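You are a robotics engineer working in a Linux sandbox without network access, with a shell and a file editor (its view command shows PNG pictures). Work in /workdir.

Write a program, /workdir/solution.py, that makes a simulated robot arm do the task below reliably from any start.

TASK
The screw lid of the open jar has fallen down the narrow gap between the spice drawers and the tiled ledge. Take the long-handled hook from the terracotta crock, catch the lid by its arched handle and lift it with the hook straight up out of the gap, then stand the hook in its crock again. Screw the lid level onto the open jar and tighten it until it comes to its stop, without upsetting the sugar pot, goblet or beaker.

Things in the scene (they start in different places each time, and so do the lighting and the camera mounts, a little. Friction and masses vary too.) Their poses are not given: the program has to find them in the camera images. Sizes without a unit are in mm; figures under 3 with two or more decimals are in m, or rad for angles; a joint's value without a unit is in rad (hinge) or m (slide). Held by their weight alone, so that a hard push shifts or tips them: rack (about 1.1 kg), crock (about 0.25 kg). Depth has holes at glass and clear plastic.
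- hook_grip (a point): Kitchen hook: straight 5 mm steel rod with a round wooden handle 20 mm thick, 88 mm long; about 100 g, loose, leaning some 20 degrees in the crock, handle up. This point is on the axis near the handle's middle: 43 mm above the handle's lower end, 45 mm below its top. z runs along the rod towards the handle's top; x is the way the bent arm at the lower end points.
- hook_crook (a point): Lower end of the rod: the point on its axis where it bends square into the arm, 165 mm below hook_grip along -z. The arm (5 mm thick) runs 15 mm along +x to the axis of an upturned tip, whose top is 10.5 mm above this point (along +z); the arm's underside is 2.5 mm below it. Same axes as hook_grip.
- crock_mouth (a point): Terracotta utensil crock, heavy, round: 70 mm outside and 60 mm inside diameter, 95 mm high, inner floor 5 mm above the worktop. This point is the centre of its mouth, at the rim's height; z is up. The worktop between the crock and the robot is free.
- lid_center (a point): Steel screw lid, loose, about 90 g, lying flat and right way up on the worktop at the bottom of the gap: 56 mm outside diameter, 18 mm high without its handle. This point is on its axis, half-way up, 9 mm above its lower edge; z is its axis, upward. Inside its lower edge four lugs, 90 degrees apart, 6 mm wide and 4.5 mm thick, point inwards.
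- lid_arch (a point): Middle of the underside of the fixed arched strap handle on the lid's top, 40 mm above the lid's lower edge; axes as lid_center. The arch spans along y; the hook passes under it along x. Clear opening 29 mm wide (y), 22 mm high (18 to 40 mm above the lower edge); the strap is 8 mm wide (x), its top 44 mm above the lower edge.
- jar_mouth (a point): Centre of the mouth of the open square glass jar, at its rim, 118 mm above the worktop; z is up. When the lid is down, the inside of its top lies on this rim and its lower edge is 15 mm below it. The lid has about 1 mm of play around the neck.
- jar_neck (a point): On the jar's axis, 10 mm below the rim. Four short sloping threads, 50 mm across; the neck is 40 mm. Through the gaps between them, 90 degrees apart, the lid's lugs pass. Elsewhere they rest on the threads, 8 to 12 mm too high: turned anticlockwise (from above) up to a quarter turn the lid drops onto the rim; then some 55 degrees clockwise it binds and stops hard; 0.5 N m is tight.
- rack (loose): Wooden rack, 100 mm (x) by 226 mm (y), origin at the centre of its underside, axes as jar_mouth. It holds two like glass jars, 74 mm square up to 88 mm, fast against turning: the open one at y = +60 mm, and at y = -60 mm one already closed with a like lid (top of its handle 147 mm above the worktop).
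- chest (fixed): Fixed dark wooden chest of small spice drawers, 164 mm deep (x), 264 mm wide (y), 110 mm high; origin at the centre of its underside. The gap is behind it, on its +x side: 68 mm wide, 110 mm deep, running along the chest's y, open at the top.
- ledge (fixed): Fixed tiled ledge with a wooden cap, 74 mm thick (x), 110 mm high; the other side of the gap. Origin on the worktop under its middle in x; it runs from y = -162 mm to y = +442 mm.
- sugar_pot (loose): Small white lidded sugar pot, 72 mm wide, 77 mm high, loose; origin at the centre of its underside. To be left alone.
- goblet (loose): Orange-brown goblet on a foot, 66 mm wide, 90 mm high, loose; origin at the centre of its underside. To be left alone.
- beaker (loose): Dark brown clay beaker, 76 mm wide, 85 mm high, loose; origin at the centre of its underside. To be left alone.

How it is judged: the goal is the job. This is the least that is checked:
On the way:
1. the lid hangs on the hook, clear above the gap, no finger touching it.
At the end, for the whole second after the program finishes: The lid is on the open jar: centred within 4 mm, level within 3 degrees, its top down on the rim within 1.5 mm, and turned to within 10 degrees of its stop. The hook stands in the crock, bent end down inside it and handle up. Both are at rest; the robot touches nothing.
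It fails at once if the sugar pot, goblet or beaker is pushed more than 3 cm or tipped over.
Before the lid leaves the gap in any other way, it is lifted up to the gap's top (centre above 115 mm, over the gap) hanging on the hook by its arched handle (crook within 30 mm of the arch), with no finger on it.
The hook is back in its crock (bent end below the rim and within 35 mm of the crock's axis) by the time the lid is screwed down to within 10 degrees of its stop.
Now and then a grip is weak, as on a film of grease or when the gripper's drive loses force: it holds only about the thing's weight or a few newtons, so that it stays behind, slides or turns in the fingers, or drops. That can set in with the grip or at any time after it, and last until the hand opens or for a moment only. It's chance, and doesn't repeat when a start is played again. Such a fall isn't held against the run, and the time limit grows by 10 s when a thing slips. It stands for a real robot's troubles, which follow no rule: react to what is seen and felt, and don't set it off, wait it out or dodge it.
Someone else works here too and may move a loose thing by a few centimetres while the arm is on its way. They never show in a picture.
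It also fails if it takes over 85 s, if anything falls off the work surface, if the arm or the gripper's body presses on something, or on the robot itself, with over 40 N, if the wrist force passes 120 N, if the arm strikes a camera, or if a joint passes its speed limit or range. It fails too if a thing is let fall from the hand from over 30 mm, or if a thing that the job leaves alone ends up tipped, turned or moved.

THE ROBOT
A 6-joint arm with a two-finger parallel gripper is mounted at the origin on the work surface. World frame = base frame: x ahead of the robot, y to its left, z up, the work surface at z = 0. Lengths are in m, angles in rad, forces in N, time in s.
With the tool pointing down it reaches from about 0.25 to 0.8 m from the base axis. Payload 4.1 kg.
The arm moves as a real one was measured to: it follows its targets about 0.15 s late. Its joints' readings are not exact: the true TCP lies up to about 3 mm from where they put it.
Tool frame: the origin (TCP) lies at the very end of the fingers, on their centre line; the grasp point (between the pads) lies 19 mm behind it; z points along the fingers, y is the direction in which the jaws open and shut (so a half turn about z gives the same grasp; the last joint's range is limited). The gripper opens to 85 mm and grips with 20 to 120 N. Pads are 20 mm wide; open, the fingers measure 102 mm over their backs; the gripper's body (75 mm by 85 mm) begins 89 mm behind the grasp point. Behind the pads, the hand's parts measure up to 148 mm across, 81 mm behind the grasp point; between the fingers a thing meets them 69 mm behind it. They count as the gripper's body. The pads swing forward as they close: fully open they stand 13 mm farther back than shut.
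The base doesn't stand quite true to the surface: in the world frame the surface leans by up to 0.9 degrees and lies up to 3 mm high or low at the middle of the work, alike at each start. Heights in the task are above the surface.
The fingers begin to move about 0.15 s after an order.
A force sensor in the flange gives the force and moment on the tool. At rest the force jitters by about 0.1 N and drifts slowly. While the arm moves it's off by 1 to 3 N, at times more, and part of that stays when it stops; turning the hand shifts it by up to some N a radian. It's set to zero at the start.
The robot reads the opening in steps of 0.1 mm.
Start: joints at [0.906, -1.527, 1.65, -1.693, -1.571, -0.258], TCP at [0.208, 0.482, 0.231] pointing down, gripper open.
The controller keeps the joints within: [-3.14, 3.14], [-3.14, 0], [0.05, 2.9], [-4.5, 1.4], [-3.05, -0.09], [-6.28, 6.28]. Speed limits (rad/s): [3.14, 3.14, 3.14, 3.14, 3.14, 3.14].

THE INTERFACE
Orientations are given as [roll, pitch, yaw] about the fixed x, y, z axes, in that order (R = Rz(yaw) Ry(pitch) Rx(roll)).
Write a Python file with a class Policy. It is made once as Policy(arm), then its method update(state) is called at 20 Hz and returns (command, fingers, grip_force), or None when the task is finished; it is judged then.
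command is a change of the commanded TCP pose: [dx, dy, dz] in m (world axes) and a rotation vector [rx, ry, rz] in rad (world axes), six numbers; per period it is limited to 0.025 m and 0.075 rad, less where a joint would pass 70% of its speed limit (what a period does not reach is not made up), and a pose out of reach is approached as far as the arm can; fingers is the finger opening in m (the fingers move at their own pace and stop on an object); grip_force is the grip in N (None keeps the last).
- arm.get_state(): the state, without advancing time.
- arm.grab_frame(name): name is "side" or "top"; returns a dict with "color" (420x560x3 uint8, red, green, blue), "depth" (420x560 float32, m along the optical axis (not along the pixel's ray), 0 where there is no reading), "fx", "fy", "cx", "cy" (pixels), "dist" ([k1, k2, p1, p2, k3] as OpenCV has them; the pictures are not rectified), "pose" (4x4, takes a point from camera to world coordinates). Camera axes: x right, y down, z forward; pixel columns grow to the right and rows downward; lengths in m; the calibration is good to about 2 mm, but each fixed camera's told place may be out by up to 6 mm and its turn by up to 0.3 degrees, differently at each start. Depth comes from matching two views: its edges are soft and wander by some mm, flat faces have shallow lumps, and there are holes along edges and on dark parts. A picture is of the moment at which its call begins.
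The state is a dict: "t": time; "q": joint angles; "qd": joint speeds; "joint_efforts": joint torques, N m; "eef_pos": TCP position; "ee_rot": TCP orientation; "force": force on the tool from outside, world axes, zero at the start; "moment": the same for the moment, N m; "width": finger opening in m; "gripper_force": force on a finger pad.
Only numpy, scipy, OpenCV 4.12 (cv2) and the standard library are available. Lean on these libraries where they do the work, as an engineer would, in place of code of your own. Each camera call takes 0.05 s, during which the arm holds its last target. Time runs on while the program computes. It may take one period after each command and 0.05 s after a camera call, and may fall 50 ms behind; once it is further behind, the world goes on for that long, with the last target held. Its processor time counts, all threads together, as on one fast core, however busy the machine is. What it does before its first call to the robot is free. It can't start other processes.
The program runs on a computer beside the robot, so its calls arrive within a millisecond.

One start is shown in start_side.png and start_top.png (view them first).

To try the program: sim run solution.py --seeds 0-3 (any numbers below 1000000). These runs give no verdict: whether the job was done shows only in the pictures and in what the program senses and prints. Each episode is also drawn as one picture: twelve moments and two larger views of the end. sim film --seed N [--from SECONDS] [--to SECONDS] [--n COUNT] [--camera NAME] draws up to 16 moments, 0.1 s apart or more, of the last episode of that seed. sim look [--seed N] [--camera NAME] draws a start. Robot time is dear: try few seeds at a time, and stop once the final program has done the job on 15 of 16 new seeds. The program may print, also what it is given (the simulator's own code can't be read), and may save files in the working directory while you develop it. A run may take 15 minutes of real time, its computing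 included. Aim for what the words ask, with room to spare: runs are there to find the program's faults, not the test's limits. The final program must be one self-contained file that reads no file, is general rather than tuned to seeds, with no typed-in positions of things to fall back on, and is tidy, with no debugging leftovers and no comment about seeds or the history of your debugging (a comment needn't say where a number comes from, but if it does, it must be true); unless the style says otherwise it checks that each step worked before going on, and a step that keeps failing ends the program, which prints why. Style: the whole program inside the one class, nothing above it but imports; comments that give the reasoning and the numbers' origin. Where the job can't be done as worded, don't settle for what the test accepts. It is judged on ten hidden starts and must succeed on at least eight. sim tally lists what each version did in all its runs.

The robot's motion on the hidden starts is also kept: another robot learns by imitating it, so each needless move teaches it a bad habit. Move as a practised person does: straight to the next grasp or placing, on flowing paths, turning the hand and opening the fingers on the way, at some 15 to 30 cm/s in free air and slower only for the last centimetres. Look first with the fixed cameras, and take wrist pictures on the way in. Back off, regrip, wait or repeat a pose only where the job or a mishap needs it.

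View /workdir/start_side.png

View /workdir/start_top.png

```bash
cd /workdir; ls -la; sim --help; sim run --help; sim film --help; sim look --help; nproc; python3 -c "import matplotlib; print(matplotlib.__version__)"; python3 --version
```

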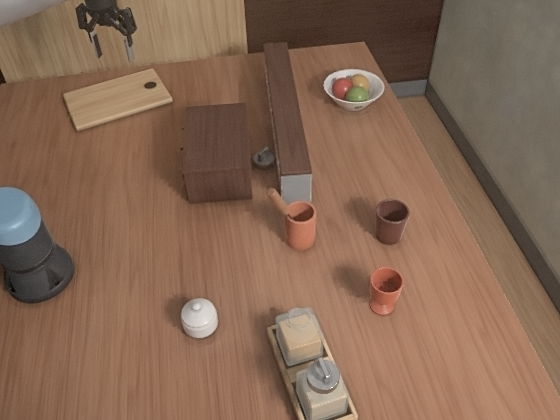

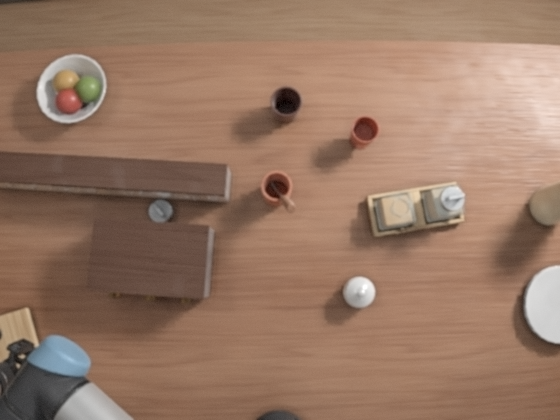

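```text
total 564
drwxr-xr-x  3 agent agent   4096 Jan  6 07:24 .
drwxr-xr-x 23 root  root    4096 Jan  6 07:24 ..
drwxr-xr-x  2 agent agent   4096 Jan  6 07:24 pics
-rw-r--r--  1 agent agent 290186 Jan  1  1970 start_side.png
-rw-r--r--  1 agent agent 272471 Jan  1  1970 start_top.png
usage: sim [-h] {run,look,film,tally} ...

positional arguments:
  {run,look,film,tally}

options:
  -h, --help            show this help message and exit
usage: sim run [-h] [--seeds SEEDS] [--film] program

positional arguments:
  program

options:
  -h, --help     show this help message and exit
  --seeds SEEDS
  --film
usage: sim film [-h] [--seed SEED] [--from START] [--to STOP] [--n N]
                [--camera CAMERA]

options:
  -h, --help       show this help message and exit
  --seed SEED
  --from START
  --to STOP
  --n N
  --camera CAMERA
usage: sim look [-h] [--seed SEED] [--camera CAMERA]

options:
  -h, --help       show this help message and exit
  --seed SEED
  --camera CAMERA
4
Python 3.13.15
Traceback (most recent call last):
  File "<string>", line 1, in <module>
    import matplotlib; print(matplotlib.__version__)
    ^^^^^^^^^^^^^^^^^
ModuleNotFoundError: No module named 'matplotlib'
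```

```bash
cd /workdir; mkdir -p data; cat > cap.py <<'E'
import numpy as np, pickle, time, os
class Policy:
    def __init__(self, arm):
        self.arm=arm
    def update(self, s):
        fr={'state':s}
        for n in ('side','top'):
            fr[n]=[self.arm.grab_frame(n) for _ in range(4)]
        k=len(os.listdir('/workdir/data'))
        pickle.dump(fr,open('/workdir/data/f%02d.pkl'%k,'wb'))
        print(k, s, {n:{a:b for a,b in fr[n][0].items() if a not in('color','depth')} for n in ('side','top')})
        return None
E
time sim run cap.py --seeds 0-0; ls -la data pics; pip list 2>/dev/null
```

```text
seed 0: ran (1.7 s)
  peaks (forces smoothed over 0.04 s; joint_speed as a share of its limit): {'wrist_N': 0.02, 'joint_speed': 0.0}
  printed:
    0 {'t': 0.0, 'q': array([ 0.905892, -1.527108,  1.649616, -1.6932  , -1.5708  , -0.25812 ]), 'qd': array([ 0.00052196, -0.00027372, -0.00119127, -0.00044078, -0.00078558,
           -0.00016847]), 'joint_efforts': array([ 1.29791122e-01, -2.47778359e+01, -2.29544093e+01, -2.56235881e+00,
            6.63405648e-03,  1.71633586e-02]), 'eef_pos': array([0.20772189, 0.48213738, 0.23115494]), 'ee_rot': array([-3.14156957e+00,  1.01808248e-04,  1.16401200e+00]), 'force': array([0., 0., 0.]), 'moment': array([-4.26964389e-05, -6.00752536e-04,  3.63401457e-04]), 'gripper_force': 0.0, 'width': 0.085412} {'side': {'fx': 534.8170551056235, 'fy': 534.8170551056235, 'cx': 283.8596528024949, 'cy': 212.99045306788796, 'dist': array([-0.07189448,  0.        ,  0.        ,  0.        ,  0.        ]), 'pose': array([[ 0.9826243 , -0.1247928 ,  0.13739082,  0.41741645],
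           [-0.18537712, -0.696585  ,  0.6931123 , -0.81115588],
           [ 0.00920896, -0.70653811, -0.70761508,  0.9260085 ],
           [ 0.        ,  0.        ,  0.        ,  1.        ]])}, 'top': {'fx': 519.9789843580475, 'fy': 519.9789843580475, 'cx': 282.9142957377759, 'cy': 202.99651633973937, 'dist': array([-0.14938387,  0.        ,  0.        ,  0.        ,  0.        ]), 'pose': array([[-0.00730348, -0.98172547,  0.19016247,  0.35641959],
           [-0.99995258,  0.00594507, -0.00771292, -0.01095169],
           [ 0.00644144, -0.19020978, -0.98172234,  1.23826027],
           [ 0.        ,  0.        ,  0.        ,  1.        ]])}}
1 run
data:
total 12876
drwxr-xr-x 2 agent agent     4096 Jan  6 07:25 .
drwxr-xr-x 4 agent agent     4096 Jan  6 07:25 ..
-rw-r--r-- 1 agent agent 13175065 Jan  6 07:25 f00.pkl

pics:
total 8
drwxr-xr-x 2 agent agent 4096 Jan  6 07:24 .
drwxr-xr-x 4 agent agent 4096 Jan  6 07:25 ..

real	0m12.655s
user	0m0.063s
sys	0m0.004s
```

```bash
cd /workdir; sed -i 's/^        print(k.*/        print(k)/' cap.py; for s in 1 2 3 4 5 6 7; do sim run cap.py --seeds $s | grep -A1 printed|tail -1; done
cat > v.py <<'E'
import pickle,cv2,numpy as np
for cam in('side','top'):
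    ims=[pickle.load(open('data/f%02d.pkl'%k,'rb'))[cam][0]['color'][...,::-1] for k in range(8)]
    cv2.imwrite('m_%s.png'%cam,np.vstack([np.hstack(ims[i:i+3]+[ims[0]*0]*(3-len(ims[i:i+3]))) for i in(0,3,6)]))
E
python3 v.py; ls pics
```

View /workdir/m_side.png

View /workdir/m_top.png

```text
    1
    2
    3
    4
    5
    6
    7
```

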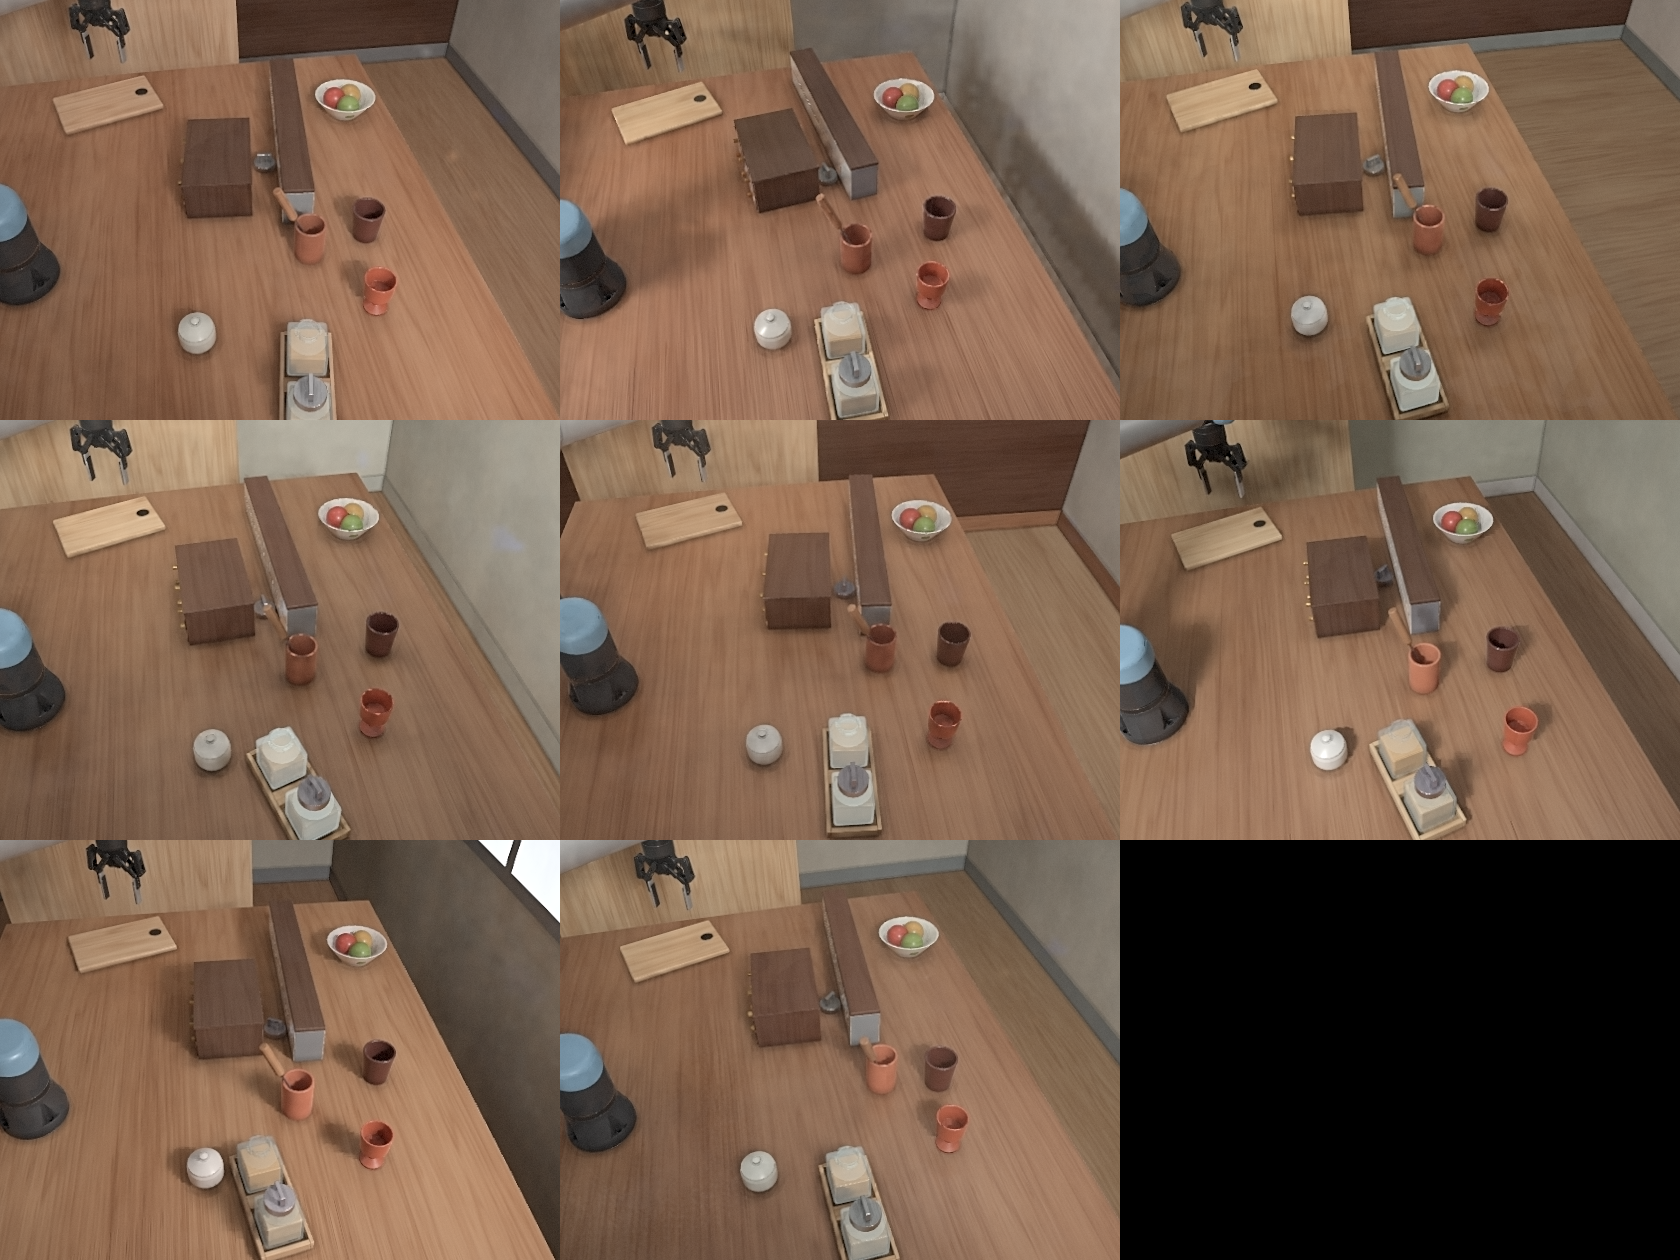

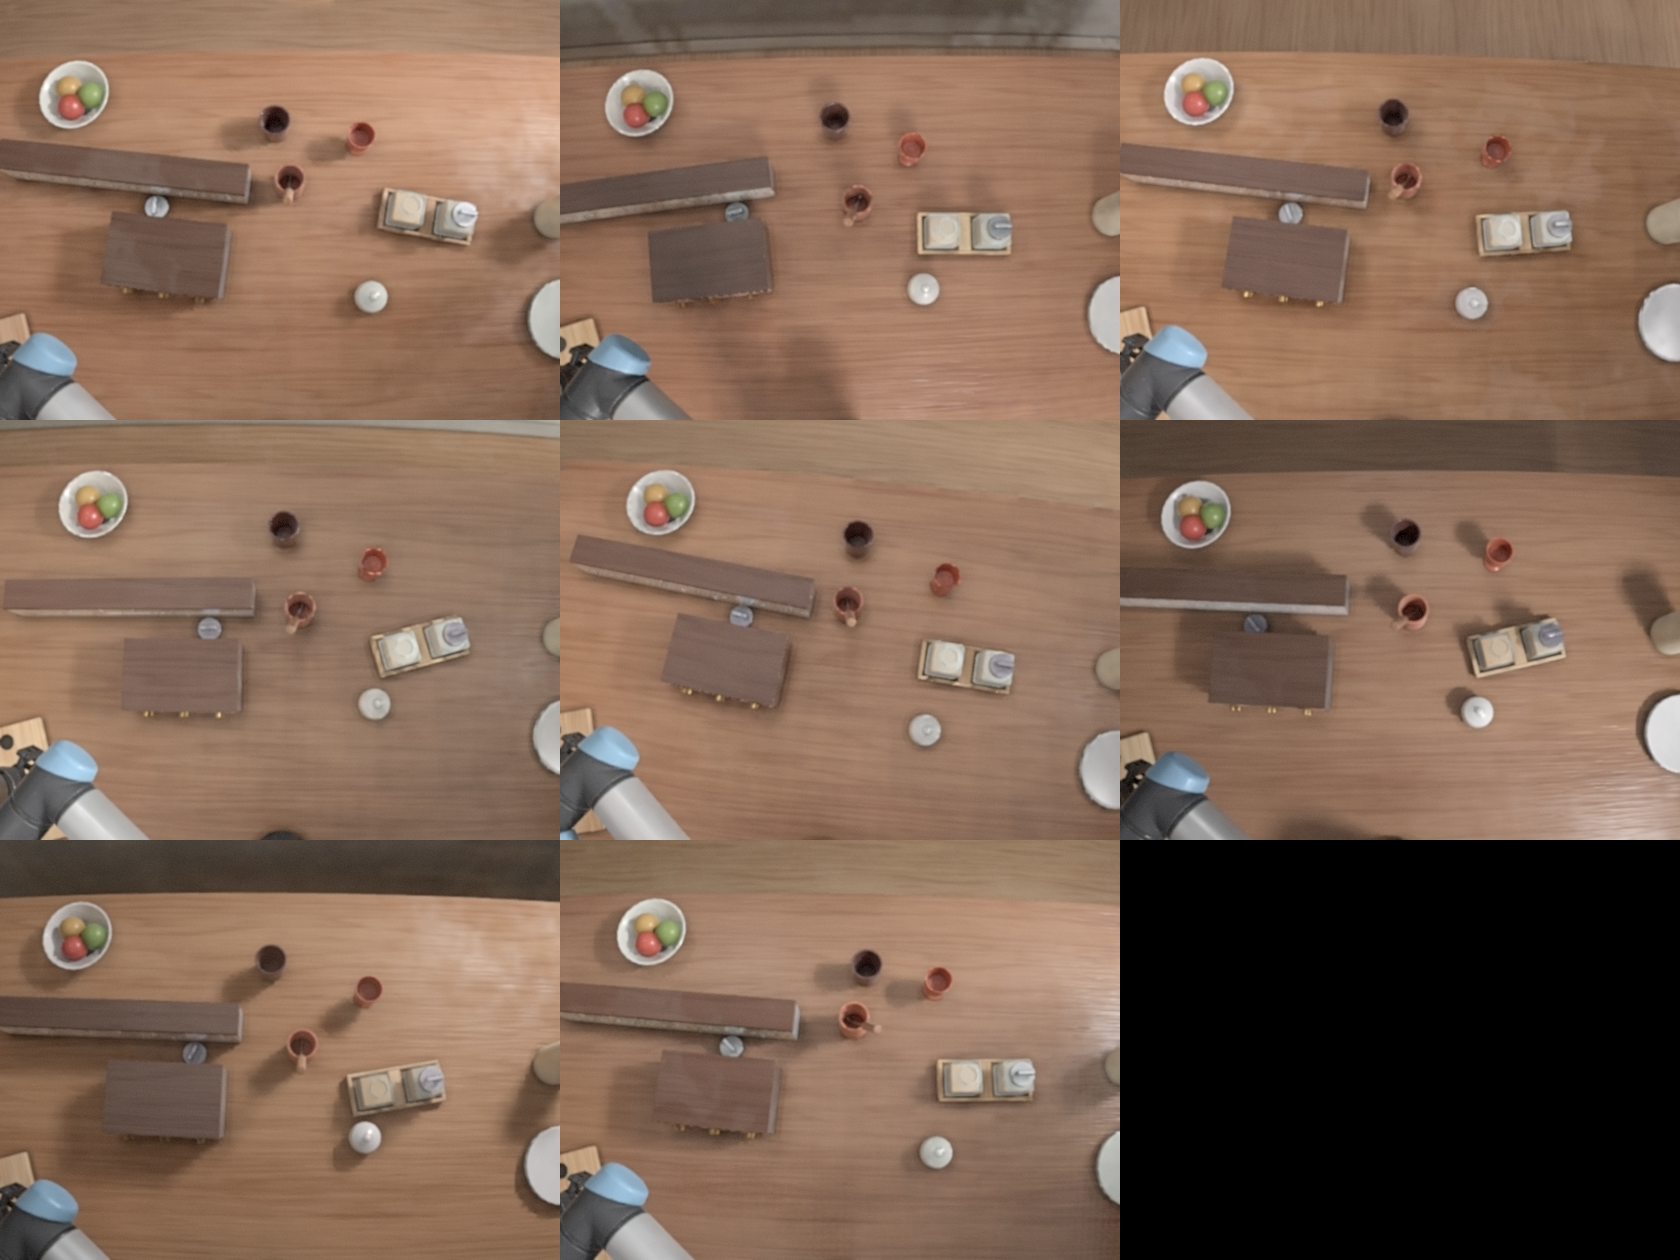

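```bash
cd /workdir; cat > u.py <<'E'
import pickle,cv2,numpy as np
def load(k): return pickle.load(open('data/f%02d.pkl'%k,'rb'))
def K(f): return np.array([[f['fx'],0,f['cx']],[0,f['fy'],f['cy']],[0,0,1]])
def cloud(f,d=None):
    d=f['depth'] if d is None else d
    v,u=np.mgrid[:420,:560]
    n=cv2.undistortPoints(np.stack([u,v],-1).reshape(-1,1,2).astype(np.float64),K(f),f['dist']).reshape(420,560,2)
    P=np.dstack([n,np.ones((420,560))])*d[...,None]
    P=P@f['pose'][:3,:3].T+f['pose'][:3,3]
    P[d==0]=np.nan
    return P
def proj(f,P):
    T=np.linalg.inv(f['pose']);P=np.asarray(P,float).reshape(-1,3)
    return cv2.projectPoints(P@T[:3,:3].T+T[:3,3],np.zeros(3),np.zeros(3),K(f),f['dist'])[0].reshape(-1,2)
def cm(z,lo,hi):
    im=cv2.applyColorMap(np.clip(np.nan_to_num((z-lo)/(hi-lo))*255,0,255).astype(np.uint8),cv2.COLORMAP_TURBO);im[np.isnan(z)]=0;return im
E
cat > v.py <<'E'
from u import *
d=load(0)
rows=[]
for cam,(x0,y0,x1,y1) in(('side',(170,130,450,420)),('top',(120,70,500,320))):
    f=d[cam][0];P=cloud(f)
    a=f['color'][y0:y1,x0:x1,::-1];b=cm(P[y0:y1,x0:x1,2],-.02,.22)
    s=900/(x1-x0)
    rows.append(np.hstack([cv2.resize(a,(900,int(s*(y1-y0))),interpolation=cv2.INTER_CUBIC),cv2.resize(b,(900,int(s*(y1-y0))),interpolation=cv2.INTER_NEAREST)]))
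    D=np.array([g['depth'] for g in d[cam]]);ok=(D>0).all(0)
    print(cam,np.median(D.std(0)[ok]),np.array([g['color'] for g in d[cam]]).std(0).mean(), (D>0).mean(), ok.mean())
cv2.imwrite('o.png',np.vstack(rows))
E
python3 v.py
```

View /workdir/o.png

```text
side 0.0026831857 1.248935372232688 0.9557206632653061 0.9299659863945579
top 0.002159656 1.0733438529659982 0.9691390306122449 0.9464243197278912
```

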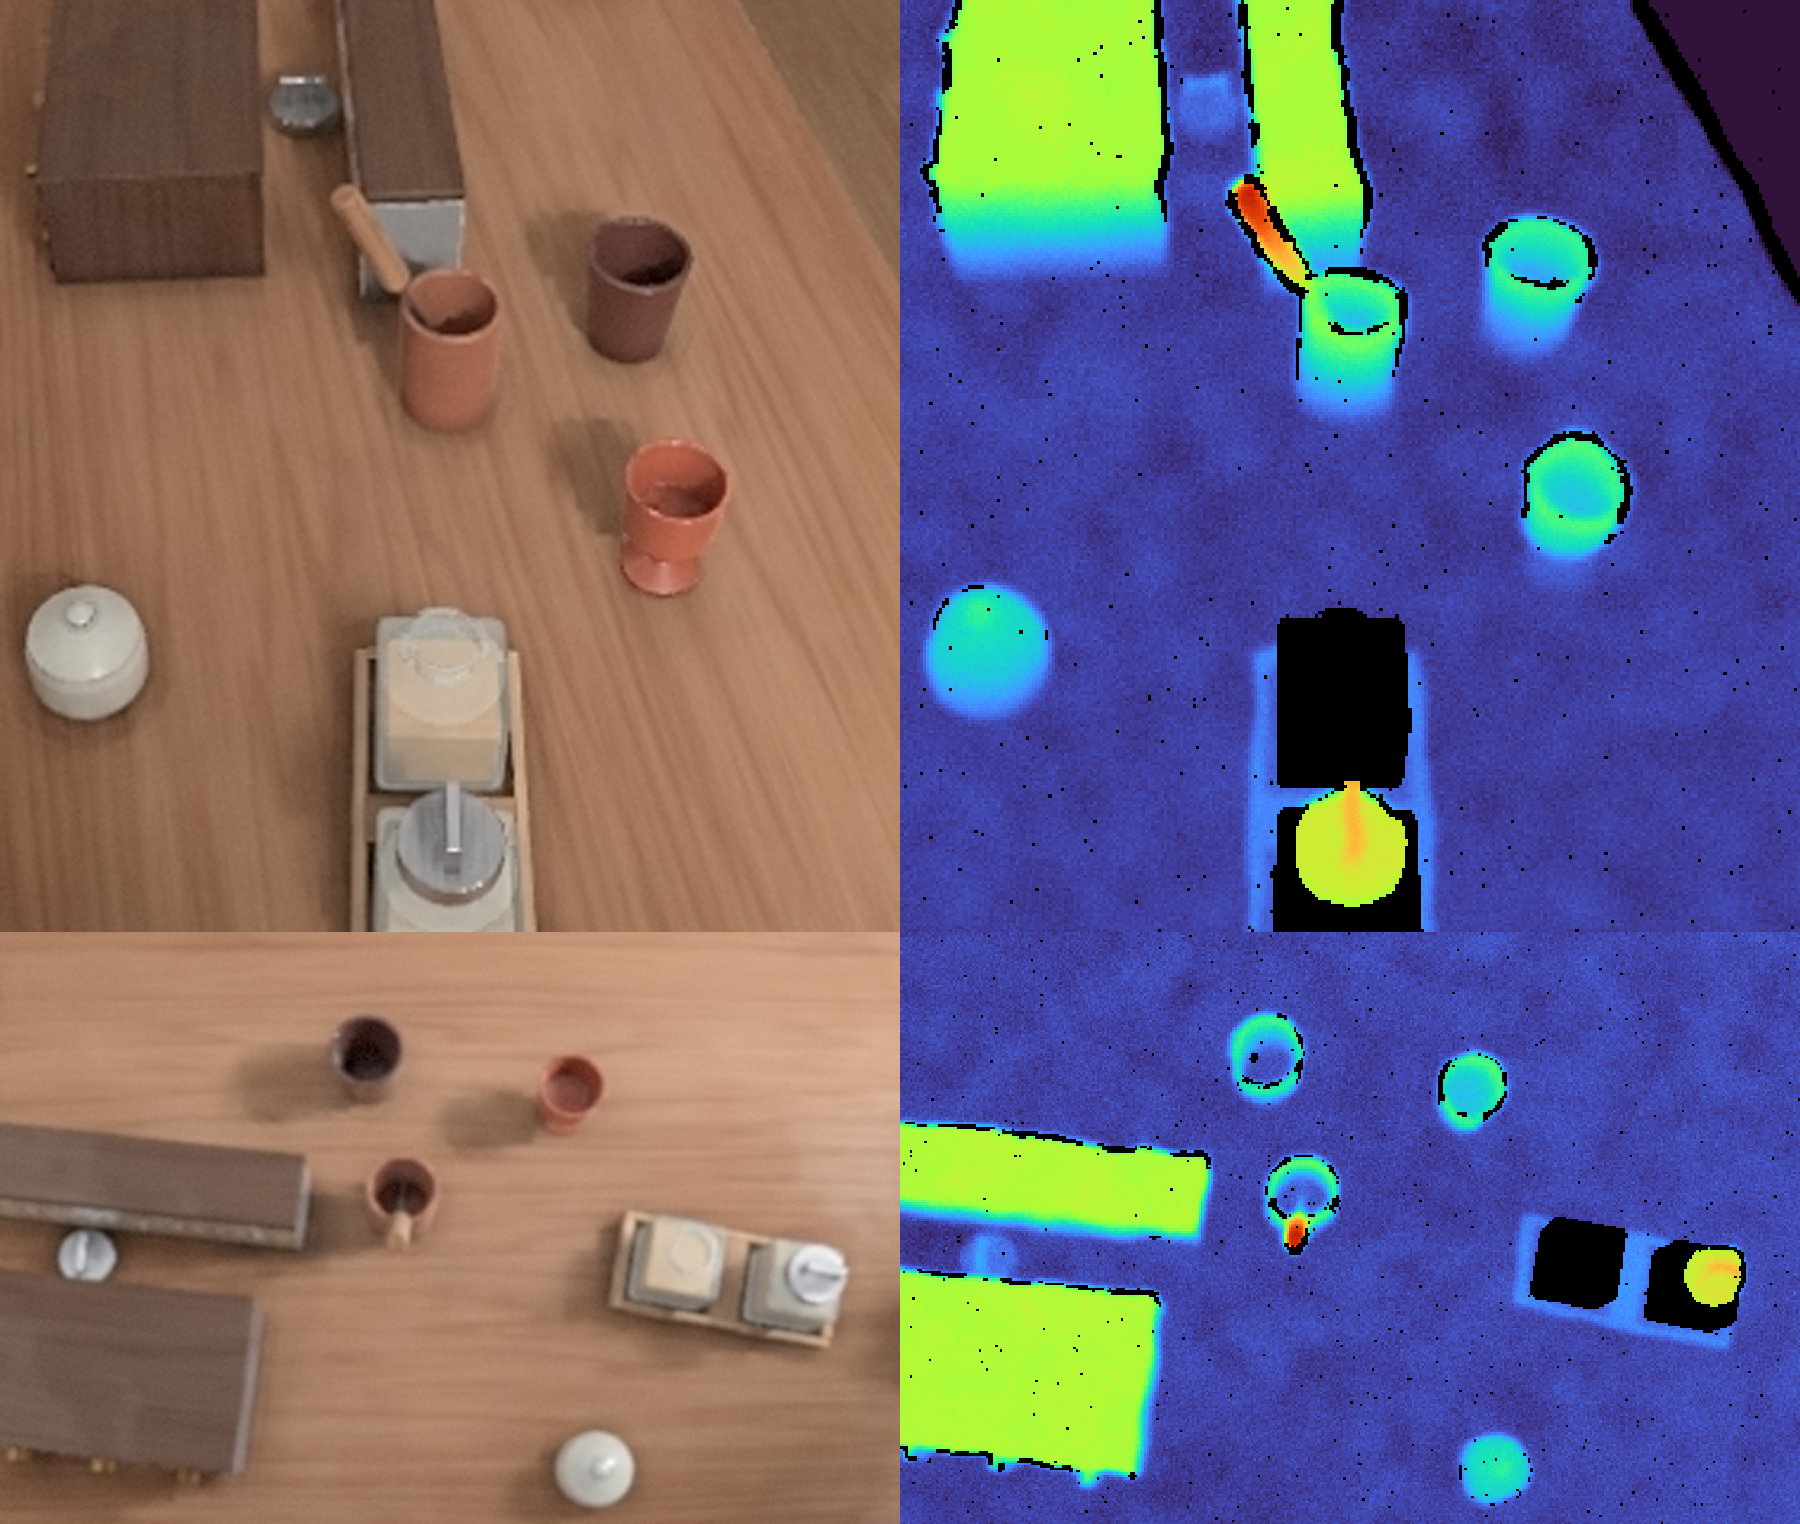

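```bash
cd /workdir; cat > v.py <<'E'
from u import *
lidt=[(157,207),(177,212),(170,213),(209,208),(181,196),(135,204),(194,213),(171,207)]
lids=[(264,161),(267,174),(253,164),(263,187),(284,169),(264,155),(275,187),(270,162)]
crt=[(290,183),(297,204),(286,182),(299,188),(288,185),(292,192),(302,206),(296,181)]
crs=[(303,220),(288,225),(302,208),(293,225),(313,212),(298,233),(290,235),(318,217)]
rows=[]
for k in range(8):
    d=load(k);r=[]
    for cam,c,h in(('top',lidt[k],20),('side',lids[k],20),('top',crt[k],28),('side',crs[k],42)):
        col=np.mean([g['color'] for g in d[cam]],0)[...,::-1]
        D=np.array([g['depth'] for g in d[cam]]);D=D.sum(0)/np.maximum((D>0).sum(0),1)
        P=cloud(d[cam][0],D)
        sl=np.s_[c[1]-h:c[1]+h,c[0]-h:c[0]+h]
        a=(255*(col[sl]/255)**.7).astype(np.uint8)
        r+=[cv2.resize(a,(230,230),interpolation=cv2.INTER_CUBIC),cv2.resize(cm(P[sl][...,2],-.005,.05 if h==20 else .22),(230,230),interpolation=cv2.INTER_NEAREST)]
    rows.append(np.hstack(r))
cv2.imwrite('o.png',np.vstack(rows))
E
python3 v.py
```

View /workdir/o.png

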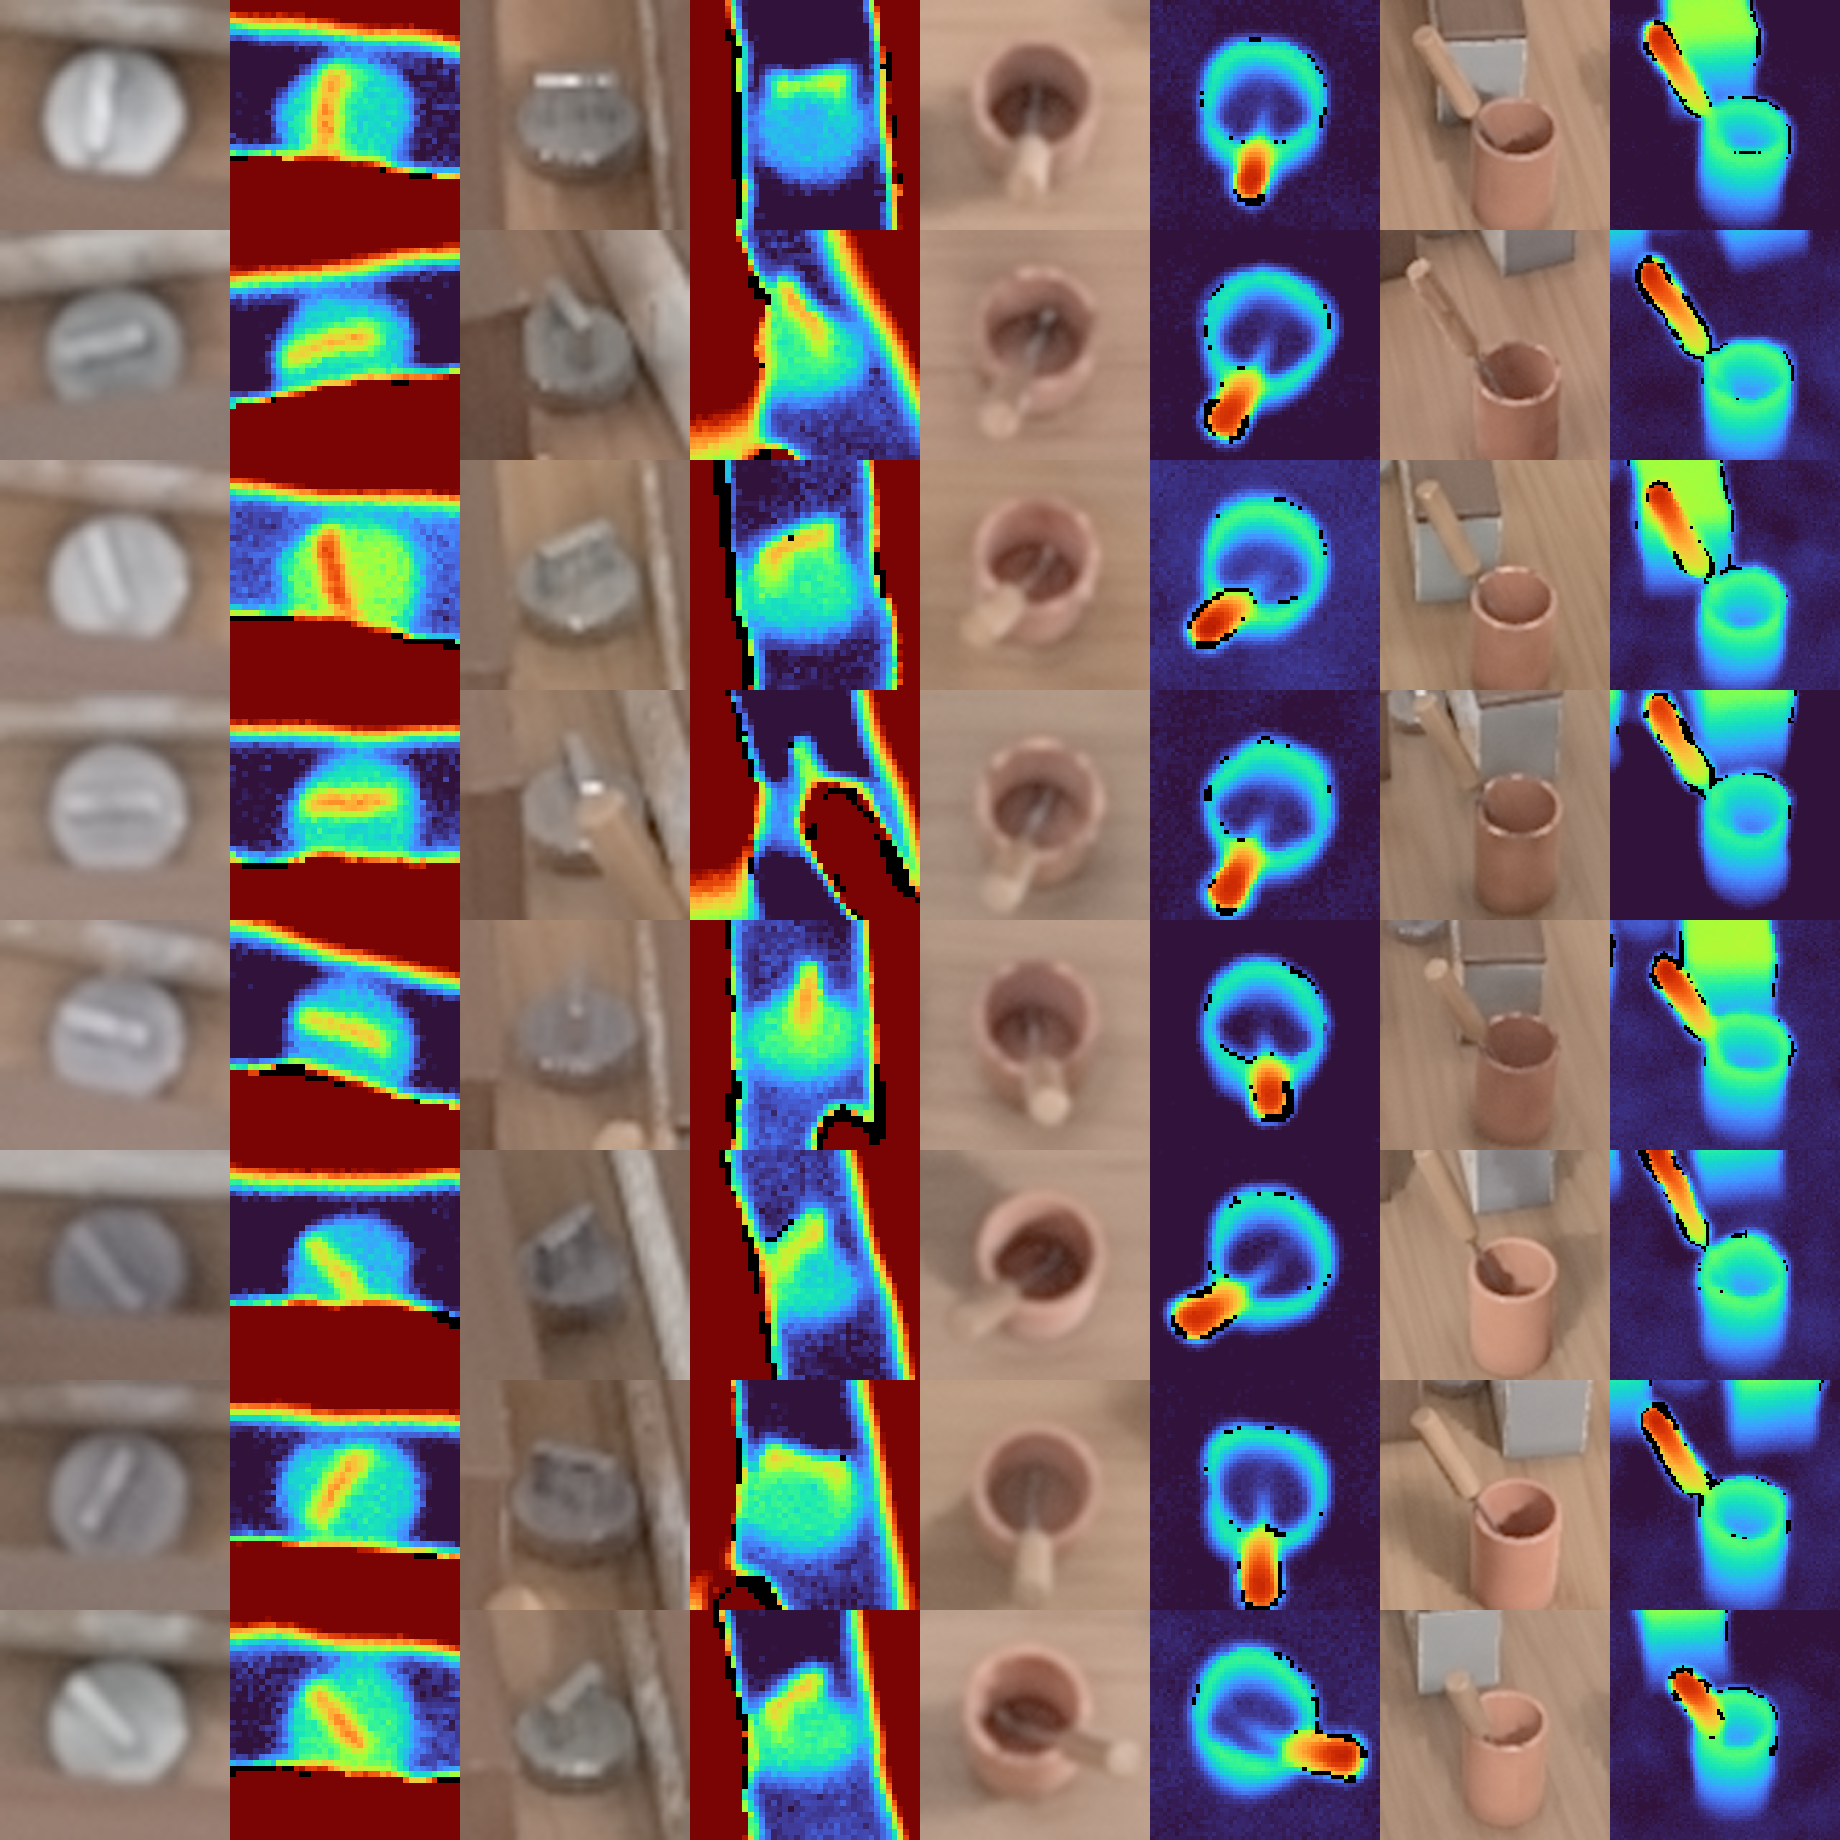

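```bash
cd /workdir; cat > v.py <<'E'
from u import *
np.set_printoptions(precision=2,suppress=True,linewidth=200)
ims=[]
for k in range(8):
    d=load(k);r=[]
    for cam in('top','side'):
        D=np.array([g['depth'] for g in d[cam]]);D=D.sum(0)/np.maximum((D>0).sum(0),1)
        P=cloud(d[cam][0],D);Q=P.reshape(-1,3)
        m=(abs(Q[:,2])<.02)&(Q[:,0]>.2)&(Q[:,0]<.85)&(abs(Q[:,1])<.5);Q=Q[m]
        A=np.c_[Q[:,0]-.5,Q[:,1],np.ones(len(Q))];w=np.ones(len(Q),bool)
        for i in range(4):
            c=np.linalg.lstsq(A[w],Q[w,2],rcond=None)[0];w=abs(A@c-Q[:,2])<.006
        H=P[...,2]-((P[...,0]-.5)*c[0]+P[...,1]*c[1]+c[2])
        top=H[(abs(H-.11)<.008)&(P[...,1]>.1)&(P[...,1]<.35)&(P[...,0]>.35)&(P[...,0]<.8)]
        print(k,cam,np.degrees(c[:2]),'z %.1f'%(c[2]*1e3),'sd %.1f'%(1e3*np.std((A@c-Q[:,2])[w])),'chest %.1f'%(1e3*np.median(top)),d[cam][0]['pose'][:3,3]*1e3,d[cam][0]['fx'],d[cam][0]['dist'][0])
        r.append(cm(H,-.008,.008))
    if k<3: ims.append(np.hstack(r))
cv2.imwrite('o.png',np.vstack(ims))
E
python3 v.py
```

View /workdir/o.png

```text
0 top [ 0.13 -0.19] z -3.8 sd 1.8 chest 110.0 [ 356.42  -10.95 1238.26] 519.9789843580475 -0.14938386993182876
0 side [-0.12 -0.17] z -5.6 sd 1.7 chest 109.8 [ 417.42 -811.16  926.01] 534.8170551056235 -0.07189447690974111
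1 top [-0.01 -0.04] z -6.1 sd 1.9 chest 109.6 [ 337.96   -0.59 1259.87] 519.9789843580475 -0.14938386993182876
1 side [ 0.08 -0.34] z -2.0 sd 1.8 chest 107.9 [ 416.58 -796.41  941.43] 534.8170551056235 -0.07189447690974111
2 top [ 0.3  -0.24] z 2.2 sd 1.9 chest 109.8 [ 349.21   15.91 1266.7 ] 519.9789843580475 -0.14938386993182876
2 side [ 0.39 -0.16] z -1.7 sd 1.7 chest 108.7 [ 413.57 -793.23  963.61] 534.8170551056235 -0.07189447690974111
3 top [ 0.12 -0.45] z -3.4 sd 1.9 chest 109.9 [ 363.3    -0.09 1265.51] 519.9789843580475 -0.14938386993182876
3 side [ 0.19 -0.6 ] z -11.7 sd 1.7 chest 109.9 [ 396.96 -787.3   926.53] 534.8170551056235 -0.07189447690974111
4 top [ 0.13 -0.14] z -7.8 sd 1.8 chest 109.3 [ 340.51  -12.92 1261.01] 519.9789843580475 -0.14938386993182876
4 side [-0.05 -0.19] z 0.8 sd 1.7 chest 108.6 [ 431.84 -824.62  955.93] 534.8170551056235 -0.07189447690974111
5 top [ 0.09 -0.24] z -7.2 sd 1.8 chest 110.0 [ 349.76   10.6  1249.61] 519.9789843580475 -0.14938386993182876
5 side [ 0.19 -0.12] z -1.1 sd 1.8 chest 109.3 [ 398.9  -798.95  945.38] 534.8170551056235 -0.07189447690974111
6 top [ 0.21 -0.39] z -5.3 sd 1.8 chest 109.9 [ 376.63  -15.34 1252.14] 519.9789843580475 -0.14938386993182876
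6 side [ 0.42 -0.31] z -2.5 sd 1.8 chest 109.2 [ 417.57 -809.04  939.52] 534.8170551056235 -0.07189447690974111
7 top [ 0.38 -0.32] z -1.9 sd 1.8 chest 109.7 [ 337.11   -9.53 1242.67] 519.9789843580475 -0.14938386993182876
7 side [ 0.16 -0.27] z -2.4 sd 1.8 chest 108.2 [ 399.65 -814.71  945.7 ] 534.8170551056235 -0.07189447690974111
```

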